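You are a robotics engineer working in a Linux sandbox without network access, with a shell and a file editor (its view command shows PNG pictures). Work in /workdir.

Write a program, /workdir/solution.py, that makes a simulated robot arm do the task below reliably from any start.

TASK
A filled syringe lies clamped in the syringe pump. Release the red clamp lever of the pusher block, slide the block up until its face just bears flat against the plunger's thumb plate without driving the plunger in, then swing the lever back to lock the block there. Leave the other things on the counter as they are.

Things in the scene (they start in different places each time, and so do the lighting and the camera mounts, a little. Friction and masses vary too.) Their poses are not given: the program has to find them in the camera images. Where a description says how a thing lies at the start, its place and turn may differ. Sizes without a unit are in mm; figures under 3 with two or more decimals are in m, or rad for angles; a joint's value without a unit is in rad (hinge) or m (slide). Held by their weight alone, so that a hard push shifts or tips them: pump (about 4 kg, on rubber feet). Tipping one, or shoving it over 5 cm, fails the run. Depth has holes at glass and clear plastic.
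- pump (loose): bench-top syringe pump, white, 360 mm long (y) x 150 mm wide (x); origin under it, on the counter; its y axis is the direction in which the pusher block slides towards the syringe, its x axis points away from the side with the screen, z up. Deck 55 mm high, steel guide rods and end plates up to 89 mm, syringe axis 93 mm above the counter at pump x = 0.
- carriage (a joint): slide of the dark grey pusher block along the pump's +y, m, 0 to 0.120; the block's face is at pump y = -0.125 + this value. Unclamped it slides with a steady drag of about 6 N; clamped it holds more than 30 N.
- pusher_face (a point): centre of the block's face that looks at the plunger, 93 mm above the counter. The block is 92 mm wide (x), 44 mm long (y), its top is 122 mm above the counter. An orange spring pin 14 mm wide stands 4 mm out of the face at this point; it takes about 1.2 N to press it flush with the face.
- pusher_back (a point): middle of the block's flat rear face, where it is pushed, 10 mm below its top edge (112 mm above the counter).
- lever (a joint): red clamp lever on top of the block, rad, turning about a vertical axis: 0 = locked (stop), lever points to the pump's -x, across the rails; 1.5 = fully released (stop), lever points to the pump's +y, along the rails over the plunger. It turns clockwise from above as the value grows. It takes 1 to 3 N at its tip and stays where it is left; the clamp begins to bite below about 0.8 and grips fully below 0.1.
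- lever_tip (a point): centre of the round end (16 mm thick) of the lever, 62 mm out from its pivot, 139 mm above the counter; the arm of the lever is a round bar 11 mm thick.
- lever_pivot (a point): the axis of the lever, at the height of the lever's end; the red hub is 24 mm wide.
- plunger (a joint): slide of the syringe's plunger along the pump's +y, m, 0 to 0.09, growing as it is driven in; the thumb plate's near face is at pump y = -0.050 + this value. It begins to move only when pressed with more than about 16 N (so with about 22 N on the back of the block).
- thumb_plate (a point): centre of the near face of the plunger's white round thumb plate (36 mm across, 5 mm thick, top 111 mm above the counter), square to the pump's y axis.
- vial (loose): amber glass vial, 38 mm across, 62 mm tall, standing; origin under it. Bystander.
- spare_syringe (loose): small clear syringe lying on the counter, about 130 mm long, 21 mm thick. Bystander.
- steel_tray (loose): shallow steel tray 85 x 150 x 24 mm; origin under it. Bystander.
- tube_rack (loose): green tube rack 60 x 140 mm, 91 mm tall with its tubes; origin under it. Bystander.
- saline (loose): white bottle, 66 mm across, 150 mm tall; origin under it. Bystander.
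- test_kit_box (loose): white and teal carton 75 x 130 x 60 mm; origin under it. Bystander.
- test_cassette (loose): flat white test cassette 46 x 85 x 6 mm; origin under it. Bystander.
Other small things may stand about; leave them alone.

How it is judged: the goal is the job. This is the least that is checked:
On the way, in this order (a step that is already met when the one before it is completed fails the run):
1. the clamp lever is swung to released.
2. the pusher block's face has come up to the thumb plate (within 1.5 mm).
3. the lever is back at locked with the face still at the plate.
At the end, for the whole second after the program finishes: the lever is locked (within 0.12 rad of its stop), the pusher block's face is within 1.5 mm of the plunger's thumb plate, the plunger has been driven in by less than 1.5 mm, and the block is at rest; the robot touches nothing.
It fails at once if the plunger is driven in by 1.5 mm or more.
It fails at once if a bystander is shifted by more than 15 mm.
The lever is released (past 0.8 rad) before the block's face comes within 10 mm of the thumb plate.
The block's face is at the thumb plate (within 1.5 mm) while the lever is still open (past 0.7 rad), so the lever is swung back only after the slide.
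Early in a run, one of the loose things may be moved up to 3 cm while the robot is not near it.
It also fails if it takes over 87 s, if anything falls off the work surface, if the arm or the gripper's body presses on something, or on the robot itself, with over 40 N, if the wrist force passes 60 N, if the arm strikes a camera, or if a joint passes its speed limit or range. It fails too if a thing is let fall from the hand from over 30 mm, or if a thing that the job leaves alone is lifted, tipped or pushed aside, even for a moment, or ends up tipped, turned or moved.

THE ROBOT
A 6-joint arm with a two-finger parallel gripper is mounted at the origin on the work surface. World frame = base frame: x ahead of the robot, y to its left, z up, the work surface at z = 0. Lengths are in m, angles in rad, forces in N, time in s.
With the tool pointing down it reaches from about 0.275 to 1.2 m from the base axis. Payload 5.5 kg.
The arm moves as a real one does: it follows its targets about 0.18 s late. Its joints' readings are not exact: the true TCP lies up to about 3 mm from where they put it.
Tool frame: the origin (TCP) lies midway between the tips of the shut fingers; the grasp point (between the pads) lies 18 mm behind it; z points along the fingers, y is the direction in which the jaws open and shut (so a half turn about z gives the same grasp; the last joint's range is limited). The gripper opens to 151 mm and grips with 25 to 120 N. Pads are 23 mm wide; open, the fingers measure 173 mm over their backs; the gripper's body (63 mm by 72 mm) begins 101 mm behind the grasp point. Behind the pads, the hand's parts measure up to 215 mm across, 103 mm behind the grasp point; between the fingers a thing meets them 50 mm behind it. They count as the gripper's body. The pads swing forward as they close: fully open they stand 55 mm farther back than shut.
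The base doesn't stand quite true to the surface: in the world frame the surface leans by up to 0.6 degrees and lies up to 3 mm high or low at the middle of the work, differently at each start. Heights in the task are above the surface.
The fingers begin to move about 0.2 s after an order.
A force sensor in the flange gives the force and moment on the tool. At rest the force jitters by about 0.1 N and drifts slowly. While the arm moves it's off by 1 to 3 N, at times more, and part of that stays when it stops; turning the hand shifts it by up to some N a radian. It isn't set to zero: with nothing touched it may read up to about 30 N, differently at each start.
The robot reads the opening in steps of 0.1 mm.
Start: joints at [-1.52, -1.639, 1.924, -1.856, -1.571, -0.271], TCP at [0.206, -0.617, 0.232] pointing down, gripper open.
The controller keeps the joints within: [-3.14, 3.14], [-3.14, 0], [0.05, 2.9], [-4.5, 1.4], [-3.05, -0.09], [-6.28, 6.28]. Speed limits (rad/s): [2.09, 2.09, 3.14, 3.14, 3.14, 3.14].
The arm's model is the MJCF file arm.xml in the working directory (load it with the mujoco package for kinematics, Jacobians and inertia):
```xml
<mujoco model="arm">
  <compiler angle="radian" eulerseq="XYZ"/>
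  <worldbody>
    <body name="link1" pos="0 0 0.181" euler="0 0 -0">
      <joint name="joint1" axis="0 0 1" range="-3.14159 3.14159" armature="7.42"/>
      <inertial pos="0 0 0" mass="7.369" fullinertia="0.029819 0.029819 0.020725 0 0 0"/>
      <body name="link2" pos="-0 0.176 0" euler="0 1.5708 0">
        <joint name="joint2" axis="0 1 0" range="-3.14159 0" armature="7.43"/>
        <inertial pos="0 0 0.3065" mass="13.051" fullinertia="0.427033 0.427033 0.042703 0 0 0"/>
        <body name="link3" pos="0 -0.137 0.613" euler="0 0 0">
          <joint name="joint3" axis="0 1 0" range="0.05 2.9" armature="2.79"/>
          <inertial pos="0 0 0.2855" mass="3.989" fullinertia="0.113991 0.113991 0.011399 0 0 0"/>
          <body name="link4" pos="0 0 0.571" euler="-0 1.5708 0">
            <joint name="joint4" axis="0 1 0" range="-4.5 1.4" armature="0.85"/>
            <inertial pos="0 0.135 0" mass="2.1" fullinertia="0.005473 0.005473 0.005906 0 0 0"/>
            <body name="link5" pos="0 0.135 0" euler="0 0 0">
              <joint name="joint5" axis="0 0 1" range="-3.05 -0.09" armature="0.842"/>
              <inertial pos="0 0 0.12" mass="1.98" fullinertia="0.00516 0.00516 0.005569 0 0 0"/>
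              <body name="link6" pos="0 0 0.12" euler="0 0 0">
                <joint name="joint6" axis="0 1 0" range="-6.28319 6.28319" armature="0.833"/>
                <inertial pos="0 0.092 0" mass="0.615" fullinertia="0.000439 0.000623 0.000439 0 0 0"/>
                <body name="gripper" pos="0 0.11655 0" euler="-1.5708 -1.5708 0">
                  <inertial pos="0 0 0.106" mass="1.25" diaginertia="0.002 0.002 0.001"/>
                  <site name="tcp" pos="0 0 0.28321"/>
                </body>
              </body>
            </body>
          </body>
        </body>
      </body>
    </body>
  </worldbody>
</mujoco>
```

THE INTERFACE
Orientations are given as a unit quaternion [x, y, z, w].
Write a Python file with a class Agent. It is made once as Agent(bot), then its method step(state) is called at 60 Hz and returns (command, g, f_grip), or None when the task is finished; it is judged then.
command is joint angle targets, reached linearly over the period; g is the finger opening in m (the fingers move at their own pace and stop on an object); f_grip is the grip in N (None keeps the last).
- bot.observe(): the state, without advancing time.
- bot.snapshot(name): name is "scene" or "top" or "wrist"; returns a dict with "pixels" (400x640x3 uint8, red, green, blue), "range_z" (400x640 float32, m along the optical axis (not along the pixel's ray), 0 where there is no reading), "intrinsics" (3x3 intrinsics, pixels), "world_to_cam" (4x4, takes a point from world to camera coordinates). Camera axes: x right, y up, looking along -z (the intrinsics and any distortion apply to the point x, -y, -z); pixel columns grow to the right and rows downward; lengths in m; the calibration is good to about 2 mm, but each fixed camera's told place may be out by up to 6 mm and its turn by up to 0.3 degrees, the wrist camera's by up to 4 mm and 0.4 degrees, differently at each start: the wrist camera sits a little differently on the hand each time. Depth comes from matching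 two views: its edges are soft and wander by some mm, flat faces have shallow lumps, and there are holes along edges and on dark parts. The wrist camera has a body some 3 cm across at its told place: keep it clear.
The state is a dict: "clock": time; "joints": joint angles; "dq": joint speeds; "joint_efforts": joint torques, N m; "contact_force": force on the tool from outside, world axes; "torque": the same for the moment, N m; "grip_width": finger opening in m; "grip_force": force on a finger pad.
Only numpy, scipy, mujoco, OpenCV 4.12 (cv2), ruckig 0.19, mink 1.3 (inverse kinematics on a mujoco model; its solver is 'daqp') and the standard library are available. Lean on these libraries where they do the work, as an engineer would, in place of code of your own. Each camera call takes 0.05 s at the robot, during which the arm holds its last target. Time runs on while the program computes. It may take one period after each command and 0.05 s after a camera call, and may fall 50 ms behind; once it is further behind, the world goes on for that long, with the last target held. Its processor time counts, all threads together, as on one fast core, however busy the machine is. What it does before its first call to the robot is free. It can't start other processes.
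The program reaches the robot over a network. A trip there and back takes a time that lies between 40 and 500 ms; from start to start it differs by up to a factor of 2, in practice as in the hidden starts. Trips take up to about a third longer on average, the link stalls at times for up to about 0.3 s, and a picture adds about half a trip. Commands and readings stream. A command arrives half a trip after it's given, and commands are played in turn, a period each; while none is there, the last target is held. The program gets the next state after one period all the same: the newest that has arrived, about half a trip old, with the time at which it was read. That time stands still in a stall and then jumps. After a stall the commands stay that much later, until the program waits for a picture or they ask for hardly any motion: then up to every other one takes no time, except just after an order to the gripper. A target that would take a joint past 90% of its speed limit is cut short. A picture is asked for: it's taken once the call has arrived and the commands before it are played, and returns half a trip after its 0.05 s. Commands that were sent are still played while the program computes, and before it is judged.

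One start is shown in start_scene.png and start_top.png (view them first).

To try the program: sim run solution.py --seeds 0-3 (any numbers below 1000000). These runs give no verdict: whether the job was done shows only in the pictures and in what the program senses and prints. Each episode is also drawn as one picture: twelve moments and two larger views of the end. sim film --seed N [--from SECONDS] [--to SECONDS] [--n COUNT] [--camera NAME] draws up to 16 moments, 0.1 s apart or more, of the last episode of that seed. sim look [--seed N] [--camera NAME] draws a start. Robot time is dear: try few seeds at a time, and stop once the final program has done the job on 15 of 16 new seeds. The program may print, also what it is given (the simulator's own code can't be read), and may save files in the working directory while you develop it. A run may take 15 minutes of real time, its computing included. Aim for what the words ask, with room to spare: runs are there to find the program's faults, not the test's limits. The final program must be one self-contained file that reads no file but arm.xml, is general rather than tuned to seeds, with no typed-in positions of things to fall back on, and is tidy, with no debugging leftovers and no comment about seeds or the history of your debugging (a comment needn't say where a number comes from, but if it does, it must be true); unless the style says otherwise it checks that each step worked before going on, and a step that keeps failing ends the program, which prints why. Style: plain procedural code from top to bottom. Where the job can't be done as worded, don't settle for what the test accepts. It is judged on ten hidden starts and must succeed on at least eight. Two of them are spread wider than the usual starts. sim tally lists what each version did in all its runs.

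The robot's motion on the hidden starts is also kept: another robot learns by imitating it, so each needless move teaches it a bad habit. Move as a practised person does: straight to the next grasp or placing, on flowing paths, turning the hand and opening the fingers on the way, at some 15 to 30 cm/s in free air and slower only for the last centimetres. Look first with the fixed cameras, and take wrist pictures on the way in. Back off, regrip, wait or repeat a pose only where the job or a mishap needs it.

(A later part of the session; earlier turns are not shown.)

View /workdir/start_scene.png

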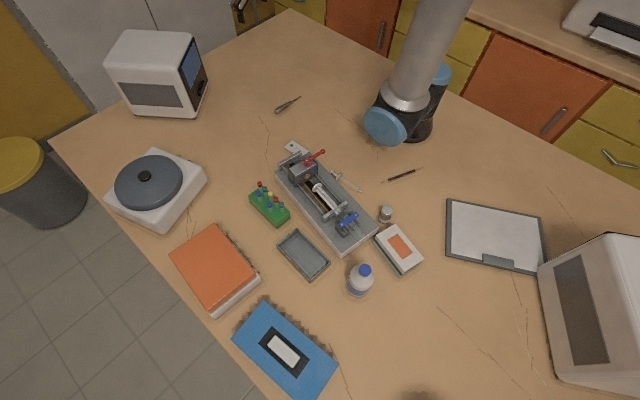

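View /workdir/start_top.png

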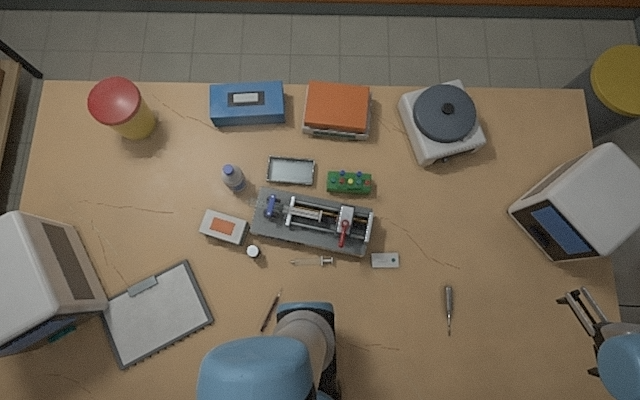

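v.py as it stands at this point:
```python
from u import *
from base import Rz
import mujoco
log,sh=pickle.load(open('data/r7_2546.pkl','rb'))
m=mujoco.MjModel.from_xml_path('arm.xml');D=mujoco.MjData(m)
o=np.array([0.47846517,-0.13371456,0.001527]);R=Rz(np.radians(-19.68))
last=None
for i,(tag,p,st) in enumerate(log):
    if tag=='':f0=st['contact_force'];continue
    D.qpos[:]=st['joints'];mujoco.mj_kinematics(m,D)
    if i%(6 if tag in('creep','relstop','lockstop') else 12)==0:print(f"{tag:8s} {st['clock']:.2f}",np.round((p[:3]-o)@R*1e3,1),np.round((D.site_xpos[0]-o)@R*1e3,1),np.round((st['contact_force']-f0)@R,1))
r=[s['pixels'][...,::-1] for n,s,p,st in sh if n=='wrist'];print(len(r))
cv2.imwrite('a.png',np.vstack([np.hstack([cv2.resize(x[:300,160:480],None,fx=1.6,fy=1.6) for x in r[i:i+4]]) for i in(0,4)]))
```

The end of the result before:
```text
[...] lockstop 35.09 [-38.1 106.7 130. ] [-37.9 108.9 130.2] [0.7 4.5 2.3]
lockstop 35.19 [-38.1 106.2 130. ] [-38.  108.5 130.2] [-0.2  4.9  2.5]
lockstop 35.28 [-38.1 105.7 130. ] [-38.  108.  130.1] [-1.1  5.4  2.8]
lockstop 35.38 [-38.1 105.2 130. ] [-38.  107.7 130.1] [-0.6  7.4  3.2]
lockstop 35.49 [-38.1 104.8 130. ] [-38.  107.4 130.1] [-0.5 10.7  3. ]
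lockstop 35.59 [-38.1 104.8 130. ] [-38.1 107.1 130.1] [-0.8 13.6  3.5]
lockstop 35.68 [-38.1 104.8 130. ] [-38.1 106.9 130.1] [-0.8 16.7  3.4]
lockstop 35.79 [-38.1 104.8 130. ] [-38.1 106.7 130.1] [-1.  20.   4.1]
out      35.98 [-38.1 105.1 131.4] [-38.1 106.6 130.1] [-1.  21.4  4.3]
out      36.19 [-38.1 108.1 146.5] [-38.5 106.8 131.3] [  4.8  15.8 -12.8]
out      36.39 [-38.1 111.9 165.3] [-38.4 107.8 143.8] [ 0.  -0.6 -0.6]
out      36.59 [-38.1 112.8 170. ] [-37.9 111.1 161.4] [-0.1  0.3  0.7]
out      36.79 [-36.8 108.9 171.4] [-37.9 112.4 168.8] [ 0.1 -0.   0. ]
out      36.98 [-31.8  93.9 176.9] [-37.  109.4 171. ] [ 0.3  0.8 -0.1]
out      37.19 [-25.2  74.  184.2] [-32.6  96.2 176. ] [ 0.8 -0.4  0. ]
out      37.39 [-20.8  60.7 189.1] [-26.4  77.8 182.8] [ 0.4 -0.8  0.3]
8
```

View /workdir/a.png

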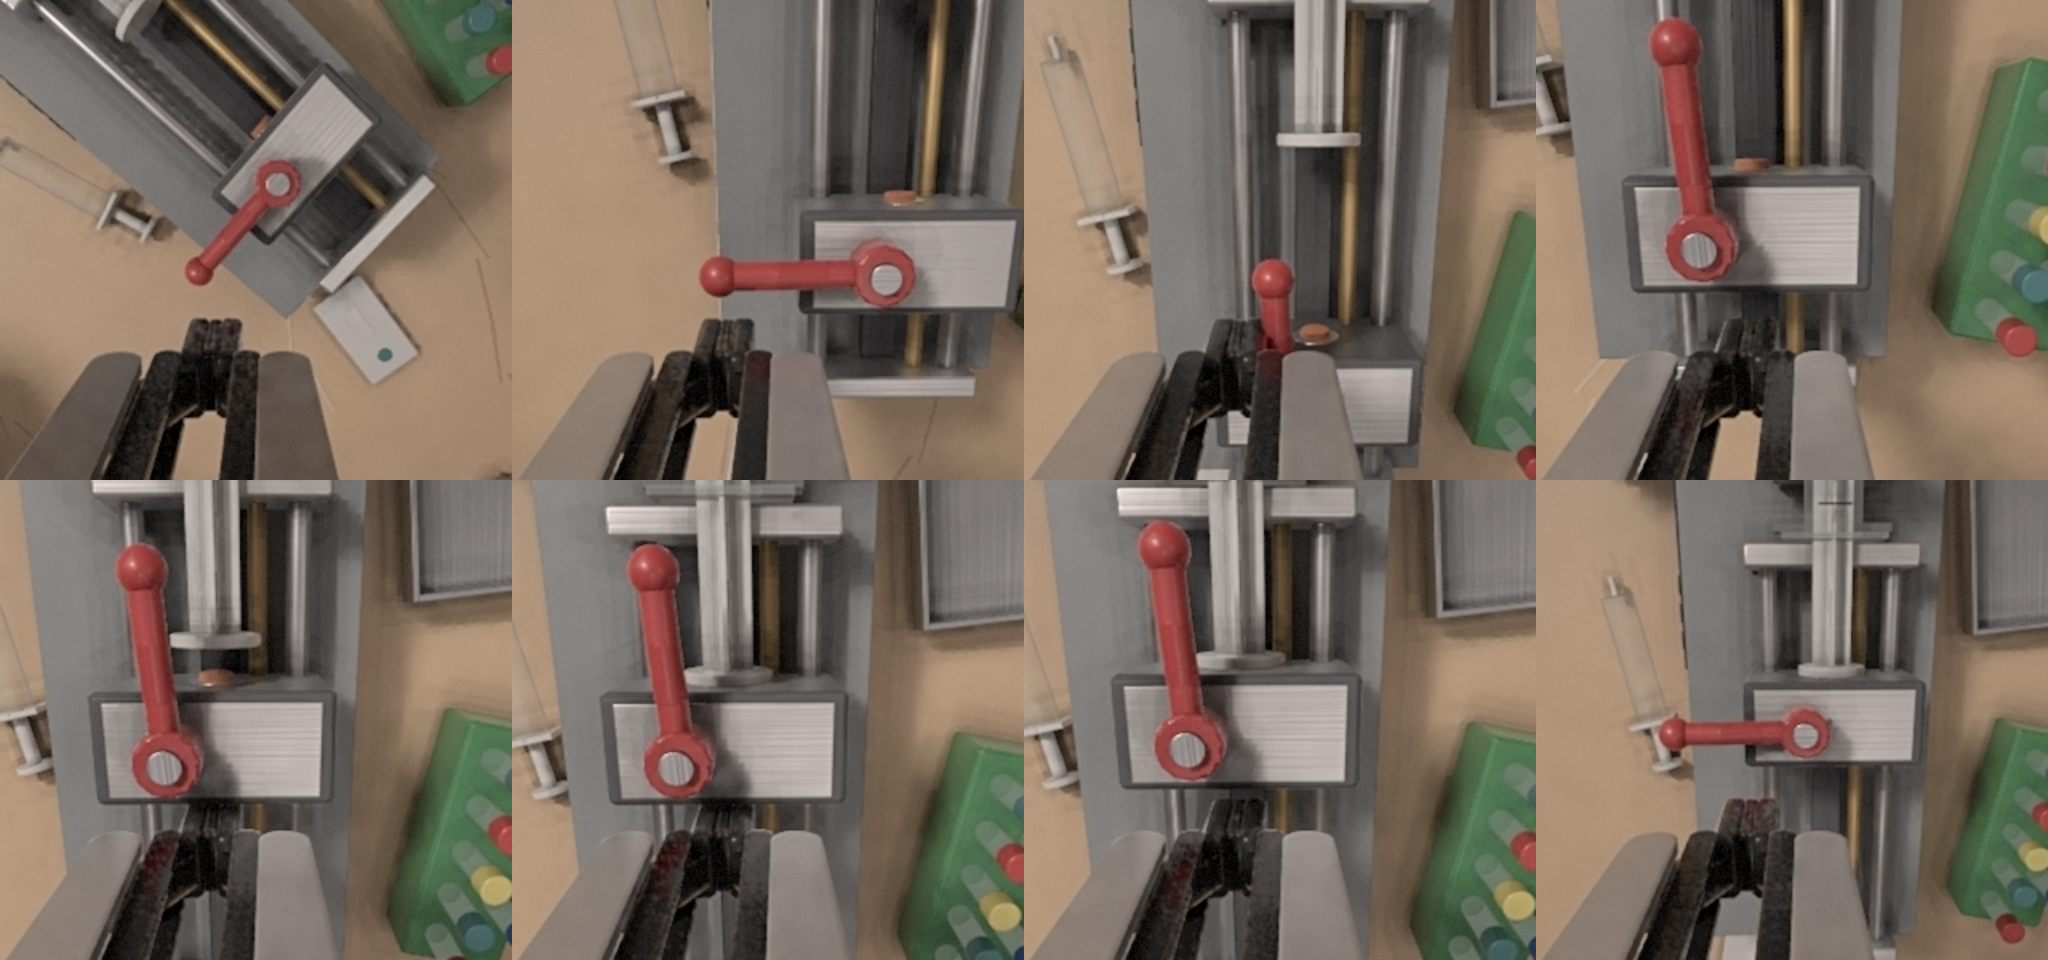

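```bash
cd /workdir; cat > solution.py <<'E'
"""Bring a syringe pump's pusher block up to the plunger and lock it there.

The shut fingers point straight down and serve as one pusher: a corner of them swings the
lever, their side slides the block. A pose is [x, y, z, heading of the tool's x axis].
Work at the pump is laid out in the block frame: the pump's axes, with the origin on the
counter under the lever's pivot.
"""
from collections import deque
from types import SimpleNamespace

import cv2
import mink
import mujoco
import numpy as np
import ruckig

DT = 1 / 60
GRIP = 30.0
ATTEMPTS = 3

# The pump, in the block frame.
BLOCK_TOP = 0.122
BLOCK_HALF = 0.022          # pivot to the block's face, and to its back
INLAY_HALF = 0.018          # pivot to the front edge of the light inlay on the block's top
AXIS_X = 0.016              # the syringe's axis
PLATE_TOP = 0.111
LEVER_Z = 0.139
LEVER_REACH = 0.070         # pivot to the far side of the round end
HUB_RADIUS = 0.012
BAR_RADIUS = 0.0055

# The hand. At work its camera is towards the pump's +y.
FINGER_HALF = np.array([0.0105, 0.0115])    # the shut fingertips, along the pump's x and y
SWING_Z = 0.130             # fingertips between the block's top and the lever's bar
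PUSH_Z = 0.110
HOP_Z = 0.168               # fingertips clear of the lever
CLEARANCE = 0.010
OPEN_ANGLE = 1.46           # just short of the lever's open stop

FREE_SPEED = 0.28
SWING_SPEED = 0.07
SLIDE_SPEED = 0.07
CREEP_SPEED = 0.0015
FORCE_LIMIT = 22.0


class Mishap(Exception):
    """A step did not work."""


# ---------------------------------------------------------------- frames

def turn(angle):
    c, s = np.cos(angle), np.sin(angle)
    return np.array([[c, -s, 0], [s, c, 0], [0, 0, 1]])


def tool_rotation(heading):
    return turn(heading) @ np.diag([1.0, -1.0, -1.0])


def block_frame(origin, yaw):
    return SimpleNamespace(origin=np.array(origin), yaw=yaw, axes=turn(yaw))


def to_block(block, points):
    return (points - block.origin) @ block.axes


def hand_pose(block, x, y, z, heading=np.pi / 2):
    return np.r_[block.origin + block.axes @ [x, y, z], block.yaw + heading]


def tcp_pose(configuration, joints):
    configuration.update(joints)
    tcp = configuration.get_transform_frame_to_world("tcp", "site").as_matrix()
    return np.r_[tcp[:3, 3], np.arctan2(tcp[1, 0], tcp[0, 0])]


# ---------------------------------------------------------------- vision

def take_picture(arm, name):
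    """A picture with its camera's pose, each pixel's ray and world point, and its red pixels."""
    shot = arm.bot.snapshot(name)
    camera = np.linalg.inv(shot["world_to_cam"])
    rotation, eye = camera[:3, :3].astype("f4"), camera[:3, 3]
    if name == "wrist":
        eye = eye + tool_rotation(arm.pose[3]) @ arm.camera_shift
    k, depth = shot["intrinsics"], shot["range_z"]
    rays = np.full((*depth.shape, 3), -1, "f4")
    rays[..., 0] = (np.arange(depth.shape[1]) - k[0, 2]) / k[0, 0]
    rays[..., 1] = (k[1, 2] - np.arange(depth.shape[0]))[:, None] / k[1, 1]
    rays = cv2.transform(rays, rotation)
    points = rays * np.where(depth > 0, depth, np.nan)[..., None] + eye.astype("f4")
    r, g, b = cv2.split(shot["pixels"].astype("f4"))
    red = (r > 1.5 * g) & (r > 1.5 * b) & (r > 35) & (g < b + 0.2 * r)
    return SimpleNamespace(pixels=shot["pixels"], k=k, rotation=rotation, eye=eye,
                           rays=rays, points=points, red=red)


def plan_view(picture, block, xs, ys, z):
    """Whiteness on a level grid in the block frame; rows follow xs and columns ys."""
    x, y = np.meshgrid(xs, ys, indexing="ij")
    world = block.origin + np.stack([x, y, np.full_like(x, z)], -1) @ block.axes.T
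    p = (world - picture.eye) @ picture.rotation
    u = picture.k[0, 2] - picture.k[0, 0] * p[..., 0] / p[..., 2]
    v = picture.k[1, 2] + picture.k[1, 1] * p[..., 1] / p[..., 2]
    view = cv2.remap(picture.pixels.astype("f4"), u.astype("f4"), v.astype("f4"), cv2.INTER_CUBIC)
    return view.min(axis=2)


def long_axis(points, towards):
    axis = np.linalg.eigh(np.cov(points.T))[1][:, -1]
    return axis if axis @ towards > 0 else -axis


def find_block(picture):
    """Rough block frame from a fixed camera: a part-red lump of the block's size on a deck."""
    points = picture.points
    sparse = points[::4, ::4].reshape(-1, 3)
    counter = sparse[(abs(sparse[:, 2]) < 0.03) & (np.hypot(*sparse[:, :2].T) < 0.9)]
    for tolerance in (0.012, 0.008, 0.005):
        basis = np.c_[counter[:, :2], np.ones(len(counter))]
        plane = np.linalg.lstsq(basis, counter[:, 2], rcond=None)[0]
        counter = counter[abs(basis @ plane - counter[:, 2]) < tolerance]
    height = points[..., 2] - points[..., 0] * plane[0] - points[..., 1] * plane[1] - plane[2]
    _, labels, stats, _ = cv2.connectedComponentsWithStats(
        ((height > 0.109) & (height < 0.165)).astype("u1"))

    best, best_deck = None, 0.7
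    for label in 1 + np.flatnonzero(stats[1:, cv2.CC_STAT_AREA] > 100):
        mask = labels == label
        lump, red = points[mask][:, :2], picture.red[mask]
        width, length = sorted(cv2.minAreaRect(lump)[1])
        if red.sum() < 10 or red.mean() > 0.6 or not (0.03 < width < 0.09 and 0.09 < length < 0.17):
            continue
        x_axis = long_axis(lump, lump[~red].mean(0) - lump[red].mean(0))
        top_centre = lump[~red & (height[mask] < BLOCK_TOP + 0.008)].mean(0)
        block = block_frame([*(top_centre - AXIS_X * x_axis), 0], np.arctan2(x_axis[1], x_axis[0]))
        x, y, _ = to_block(block, sparse).T
        ahead = height[::4, ::4].ravel()[(abs(x - AXIS_X) < 0.05) & (y > 0.03) & (y < 0.18)]
        deck = np.sum((ahead > 0.04) & (ahead < 0.125)) / max(len(ahead), 1)
        if deck > best_deck:
            best, best_deck = block, deck
    return best


def fingertip_offset(picture, pose):
    """Where the wrist picture puts the fingertips, less where they are, in the tool frame."""
    p = (picture.points[picture.points[..., 2] > pose[2]] - pose[:3]) @ tool_rotation(pose[3])
    side = p[(abs(p[:, 2] + 0.017) < 0.010) & (abs(p[:, 0] - FINGER_HALF[1]) < 0.008)
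             & (abs(p[:, 1]) < 0.02)]
    if len(side) < 100:
        raise Mishap("the shut fingertips are not in the wrist picture")
    return np.array([np.median(side[:, 0]) - FINGER_HALF[1],
                     np.percentile(side[:, 1], [10, 90]).mean(), 0])


def lever_outline(picture, block):
    """The lever's pixels, laid on the plane it swings in, as points in the block frame."""
    p = to_block(block, picture.points[picture.red])
    raised = (abs(p[:, 2] - LEVER_Z) < 0.013) & (np.hypot(p[:, 0], p[:, 1]) < 0.12)
    if raised.sum() < 50:
        raise Mishap("the lever is not in the wrist picture")
    _, labels = cv2.connectedComponents(picture.red.astype("u1"))
    lever = (labels == np.bincount(labels[picture.red][raised]).argmax()).astype("u1")
    contours, _ = cv2.findContours(lever, cv2.RETR_EXTERNAL, cv2.CHAIN_APPROX_SIMPLE)
    rays = picture.rays[cv2.drawContours(lever, contours, -1, 1, cv2.FILLED) > 0]
    drop = block.origin[2] + LEVER_Z - picture.eye[2]
    return to_block(block, picture.eye + rays * drop / rays[:, 2:])[:, :2]


def lever_angle(picture, block):
    """The lever's angle from its round end alone, so the fingers may hide the rest."""
    outline = lever_outline(picture, block)
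    end = outline[np.hypot(*outline.T) > LEVER_REACH - 0.016]
    if len(end) < 20:
        raise Mishap("the lever's end is not in the wrist picture")
    x, y = end.mean(0)
    return np.arctan2(y, -x)


def refine_block(picture, block):
    """The block frame from a wrist picture: height of its top, lever's pivot, run of the rails."""
    p = to_block(block, picture.points[::2, ::2][~picture.red[::2, ::2]])
    top = p[(np.hypot(p[:, 0] - AXIS_X, p[:, 1]) < 0.06) & (abs(p[:, 2] - BLOCK_TOP) < 0.01)]
    if len(top) < 100:
        raise Mishap("the block is not in the wrist picture")
    block = block_frame(block.origin + [0, 0, np.median(top[:, 2]) - BLOCK_TOP], block.yaw)

    outline = lever_outline(picture, block)
    middle = outline.mean(0)
    outward = long_axis(outline, middle - np.median(top[:, :2], axis=0))
    along = (outline - middle) @ outward
    if abs(np.ptp(along) - HUB_RADIUS - LEVER_REACH) > 0.006:
        raise Mishap("the wrist picture does not show the whole lever")
    pivot = middle + outward * (along.min() + HUB_RADIUS + along.max() - LEVER_REACH) / 2
    block = block_frame(block.origin + block.axes @ [*pivot, 0], block.yaw)

    # The rails' stripes are sharpest when averaged along their true direction.
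    grid = np.linspace(-0.06, 0.06, 121)
    rails = plan_view(picture, block, AXIS_X + grid, 0.075 + grid, 0.078)
    degrees = np.arange(-12, 12.1, 0.2)
    sharpness = []
    for angle in degrees:
        view = cv2.warpAffine(rails, cv2.getRotationMatrix2D((60, 60), -angle, 1), rails.shape,
                              flags=cv2.INTER_CUBIC)
        sharpness.append(np.sum(np.diff(view[12:-12, 12:-12].mean(axis=1)) ** 2))
    return block_frame(block.origin, block.yaw + np.radians(degrees[np.argmax(sharpness)]))


def travel_to_plate(picture, block):
    """The gap from the block's face to the thumb plate; 0 if too narrow to show in depth."""
    x, y, z = to_block(block, picture.points[abs(picture.points[..., 2] - block.origin[2] - 0.103) < 0.006]).T
    gaps = y[(abs(x - AXIS_X) < 0.010) & (y > BLOCK_HALF + 0.007) & (y < 0.22)] - BLOCK_HALF
    if len(gaps) < 30:
        raise Mishap("the thumb plate is not in the wrist picture")
    gap = np.median(gaps[gaps < np.sort(gaps)[10] + 0.003])
    return gap if gap > 0.011 else 0.0


def gap_at_plate(picture, block):
    """A narrow gap, from two colour edges: the inlay's front and the plate's near rim."""
    step = 0.0001

    def edge(z, start, stop, sign):
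        ys = np.arange(start, stop, step)
        profile = plan_view(picture, block, AXIS_X + np.linspace(0, 0.004, 9), ys, z).mean(axis=0)
        return ys[np.argmax(sign * (profile[10:] - profile[:-10])) + 5]

    face = edge(BLOCK_TOP, INLAY_HALF - 0.004, INLAY_HALF + 0.004, -1) + BLOCK_HALF - INLAY_HALF
    return edge(PLATE_TOP, face - 0.003, face + 0.008, 1) - face


# ---------------------------------------------------------------- motion

def progress(length, speed):
    """Shares 0..1 of a smooth move of this length, one for each period."""
    request = ruckig.InputParameter(1)
    request.target_position = [max(length, 1e-4)]
    request.max_velocity, request.max_acceleration, request.max_jerk = [speed], [0.8], [6.0]
    trajectory = ruckig.Trajectory(1)
    ruckig.Ruckig(1).calculate(request, trajectory)
    times = np.linspace(0, trajectory.duration, int(trajectory.duration / DT) + 2)
    return np.array([trajectory.at_time(t)[0][0] for t in times]) / request.target_position[0]


def lines(poses, speed=FREE_SPEED):
    """Straight legs through the poses."""
    legs = []
    for start, end in zip(poses, poses[1:]):
        length = max(np.linalg.norm(end[:3] - start[:3]), 0.16 * abs(end[3] - start[3]))
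        legs.append(start + np.outer(progress(length, speed), end - start))
    return legs


def swing(block, angles, radii):
    """The leg on which a corner of the fingertips pushes the lever's bar from angle to angle."""
    side = np.sign(angles[1] - angles[0])
    poses = []
    for share in progress(abs(angles[1] - angles[0]) * np.mean(radii), SWING_SPEED):
        angle, radius = np.interp(share, [0, 1], angles), np.interp(share, [0, 1], radii)
        along = np.array([-np.cos(angle), np.sin(angle)])
        across = np.array([np.sin(angle), np.cos(angle)])
        tip = radius * along - side * (BAR_RADIUS * across + FINGER_HALF)
        poses.append(hand_pose(block, *tip, SWING_Z))
    return np.array(poses)


def follow(arm, legs, guarded=True):
    """Run the legs as one flowing path: each begins while the one before it slows down."""
    steps = np.diff(legs[0], axis=0)
    for before, leg in zip(legs, legs[1:]):
        more = np.diff(leg, axis=0)
        overlap = min(18, len(before) // 2, len(more) // 2)
        steps = np.r_[steps[:-overlap], steps[-overlap:] + more[:overlap], more[overlap:]]
    for pose in legs[0][0] + np.cumsum(steps, axis=0):
        if guarded and np.linalg.norm(felt_force(arm)) > FORCE_LIMIT:
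            raise Mishap("the hand met an unexpected force")
        yield pose


def felt_force(arm):
    return np.mean(list(arm.forces)[-3:], axis=0) - arm.force_zero


def settle(arm):
    """Let the arm catch up with its target."""
    for _ in range(120):
        error = arm.pose - arm.measured
        if np.linalg.norm(error[:3]) < 0.0015 and abs(np.sin(error[3])) < 0.005:
            return
        yield arm.pose


def creep_to_stop(arm, direction, reach, what):
    """Inch along the direction until the resistance jumps and stays up."""
    start = arm.pose[:3]
    for _ in range(int(2 * reach / CREEP_SPEED / DT)):
        resistance = -np.array(arm.forces) @ direction
        level = np.median(resistance)
        if resistance[-3:].mean() > level + 2.0:
            for _ in range(12):
                yield arm.pose
            while arm.stale > 3:
                yield arm.pose
            if -arm.forces[-1] @ direction > level + 3.0:
                return
        if (arm.pose[:3] - start) @ direction > reach:
            break
        # The target must not run ahead of the readings when the link lags.
        in_step = arm.stale <= 3 and (arm.pose - arm.measured)[:3] @ direction < 0.0025
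        yield arm.pose + in_step * CREEP_SPEED * DT * np.r_[direction, 0]
    raise Mishap(f"the hand did not feel {what}")


# ---------------------------------------------------------------- the job

def survey(arm, block):
    """Go to where the wrist camera sees block, lever and plunger, and measure them."""
    view = hand_pose(block, -0.088, -0.028, 0.22, heading=0.35)
    yield from follow(arm, lines([arm.pose, view]), guarded=False)
    yield from settle(arm)
    picture = take_picture(arm, "wrist")
    yield arm.pose
    arm.force_zero = arm.forces[-1]

    offset = fingertip_offset(picture, arm.pose)
    arm.camera_shift = arm.camera_shift - offset
    shift = tool_rotation(arm.pose[3]) @ offset
    picture.eye, picture.points = picture.eye - shift, picture.points - shift.astype("f4")
    block = refine_block(picture, block)
    return block, lever_angle(picture, block), travel_to_plate(picture, block)


def release_lever(arm, block, angle):
    push = swing(block, (min(angle, OPEN_ANGLE - 0.2), OPEN_ANGLE), (0.048, 0.048))
    beside = push[0] - np.r_[block.axes @ [np.sin(angle), np.cos(angle), 0], 0] * (CLEARANCE + 0.003)
    above = beside + [0, 0, HOP_Z - SWING_Z, 0]
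    yield from follow(arm, lines([arm.pose, above, beside]) + lines([beside, push[0]], SWING_SPEED) + [push])
    yield from settle(arm)
    angle = lever_angle(take_picture(arm, "wrist"), block)
    if angle < 1.3:
        raise Mishap(f"the lever opened only to {angle:.2f} rad")
    return angle


def slide_block(arm, block, gap):
    """Push the block up to the plate and return its frame there, as found by touch."""
    x, y, _ = to_block(block, arm.pose[:3])
    back = -BLOCK_HALF - FINGER_HALF[1]
    behind = hand_pose(block, AXIS_X, back - CLEARANCE, PUSH_Z)
    hop = lines([arm.pose, hand_pose(block, x - 0.006, y, SWING_Z), hand_pose(block, x - 0.008, y, HOP_Z),
                 hand_pose(block, AXIS_X, back - CLEARANCE, HOP_Z), behind])
    near_plate = hand_pose(block, AXIS_X, back + gap - 0.003, PUSH_Z)
    yield from follow(arm, hop + lines([behind, near_plate], SLIDE_SPEED))
    yield from creep_to_stop(arm, block.axes[:, 1], 0.008 if gap else 0.016, "the thumb plate")
    travel = to_block(block, arm.measured[:3])[1] - back
    return block_frame(block.origin + travel * block.axes[:, 1], block.yaw)


def lock_lever(arm, block, angle):
    # The fingers drift outwards along the bar, so that their friction holds the block to the plate.
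    push = swing(block, (angle, 0.035), (0.044, 0.050))
    beside = push[0] + np.r_[block.axes[:, 0], 0] * CLEARANCE
    up = np.array([0, 0, HOP_Z - SWING_Z, 0])
    behind = -BLOCK_HALF - FINGER_HALF[1] - 0.007
    hop = lines([arm.pose, hand_pose(block, AXIS_X, behind, PUSH_Z), hand_pose(block, AXIS_X, behind, HOP_Z),
                 beside + up, beside])
    yield from follow(arm, hop + lines([beside, push[0]], SWING_SPEED) + [push])
    yield from creep_to_stop(arm, -block.axes[:, 1], 0.007, "the lever's stop")


def withdraw_and_check(arm, block):
    x, y, _ = to_block(block, arm.pose[:3])
    yield from follow(arm, lines([arm.pose, hand_pose(block, x, y + 0.007, SWING_Z),
                                  hand_pose(block, x, y + 0.007, HOP_Z), hand_pose(block, -0.025, -0.022, 0.20)]))
    yield from settle(arm)
    picture = take_picture(arm, "wrist")
    block = refine_block(picture, block)
    angle, gap = lever_angle(picture, block), gap_at_plate(picture, block)
    if abs(angle) > 0.08 or gap > 0.0012:
        raise Mishap(f"the lever is at {angle:.2f} rad with a gap of {gap * 1000:.1f} mm")
    print(f"Done: lever at {angle:.2f} rad, gap {gap * 1000:.1f} mm.")


def back_away(arm, block):
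    """Give way to whatever the hand presses on, then rise clear of the pump."""
    force = felt_force(arm)
    relieved = np.r_[arm.measured[:3] + 0.005 * force / max(np.linalg.norm(force), 5.0), arm.pose[3]]
    clear = np.r_[relieved[:2], block.origin[2] + 0.22, arm.pose[3]]
    yield from follow(arm, lines([arm.pose, relieved, clear]), guarded=False)


def job(arm):
    for camera in ("top", "scene") * ATTEMPTS:
        block = find_block(take_picture(arm, camera))
        if block:
            break
    else:
        print("Stopped: the fixed cameras do not show the pump's block and lever.")
        return

    for _ in range(ATTEMPTS):
        try:
            block, angle, gap = yield from survey(arm, block)
            angle = yield from release_lever(arm, block, angle)
            block = yield from slide_block(arm, block, gap)
            yield from lock_lever(arm, block, angle)
            yield from withdraw_and_check(arm, block)
            return
        except Mishap as mishap:
            print(f"Step failed: {mishap}.")
            yield from back_away(arm, block)
    print(f"Stopped: the job failed {ATTEMPTS} times.")


class Agent:
    def __init__(self, bot):
        model = mujoco.MjModel.from_xml_path("arm.xml")
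        self.reading, self.command = mink.Configuration(model), mink.Configuration(model)
        self.limits = [mink.ConfigurationLimit(model)]
        self.task = mink.FrameTask("tcp", "site", position_cost=1.0, orientation_cost=0.5)
        self.arm = SimpleNamespace(bot=bot, pose=None, measured=None, clock=None, stale=0,
                                   forces=deque(maxlen=45), force_zero=np.zeros(3),
                                   camera_shift=np.zeros(3))
        self.job = job(self.arm)

    def step(self, state):
        arm = self.arm
        arm.stale = arm.stale + 1 if state["clock"] == arm.clock else 0
        arm.clock = state["clock"]
        arm.measured = tcp_pose(self.reading, state["joints"])
        if not arm.stale:
            arm.forces.append(np.array(state["contact_force"]))
        if arm.pose is None:
            arm.pose = tcp_pose(self.command, state["joints"])

        arm.pose = next(self.job, None)
        if arm.pose is None:
            return None
        rotation = mink.SO3.from_matrix(tool_rotation(arm.pose[3]))
        self.task.set_target(mink.SE3.from_rotation_and_translation(rotation, arm.pose[:3]))
        for _ in range(2):
            velocity = mink.solve_ik(self.command, [self.task], DT, "daqp", 1e-9, limits=self.limits)
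            self.command.integrate_inplace(velocity, DT)
        return self.command.q, 0.0, GRIP
E
cat > off.py <<'E'
import pickle,glob,time,numpy as np
from solution import *
np.set_printoptions(precision=4,suppress=True,linewidth=180)
def pic(s,name,p=np.zeros(4)):
    return take_picture(SimpleNamespace(bot=SimpleNamespace(snapshot=lambda n:s),pose=p,camera_shift=np.zeros(3)),name)
if __name__=='__main__':
  for f in sorted(glob.glob('data/g*')):
    d=pickle.load(open(f,'rb'))
    for n in('top','scene'):
        t=time.process_time();b=find_block(pic(d[n],n));print(f,n,b and (b.origin,np.degrees(b.yaw)),time.process_time()-t)
  for f in ('data/r6_1723.pkl','data/r7_2546.pkl'):
    log,sh=pickle.load(open(f,'rb'));b0=find_block(pic(sh[0][1],'top'))
    for i,(n,s,p,st) in enumerate(sh):
        if n!='wrist':continue
        t=time.process_time();P=pic(s,n,p)
        try:
            print(i,'off',fingertip_offset(P,p),end=' ')
            b=refine_block(P,b0 if i<5 else block_frame(b0.origin+b0.axes[:,1]*.085,b0.yaw));print(b.origin,np.degrees(b.yaw).round(2),lever_angle(P,b).round(3),gap_at_plate(P,b).round(4),end=' ')
            print(travel_to_plate(P,b),time.process_time()-t)
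        except Mishap as e:print(e)
E
python off.py
```

```text
Traceback (most recent call last):
  File "/workdir/off.py", line 10, in <module>
    t=time.process_time();b=find_block(pic(d[n],n));print(f,n,b and (b.origin,np.degrees(b.yaw)),time.process_time()-t)
                            ~~~~~~~~~~^^^^^^^^^^^^^
  File "/workdir/solution.py", line 134, in find_block
    width, length = sorted(cv2.minAreaRect(lump)[1])
                           ~~~~~~~~~~~~~~~^^^^^^
cv2.error: OpenCV(4.12.0) /io/opencv/modules/imgproc/src/convhull.cpp:143: error: (-215:Assertion failed) total >= 0 && (depth == CV_32F || depth == CV_32S) in function 'convexHull'
```

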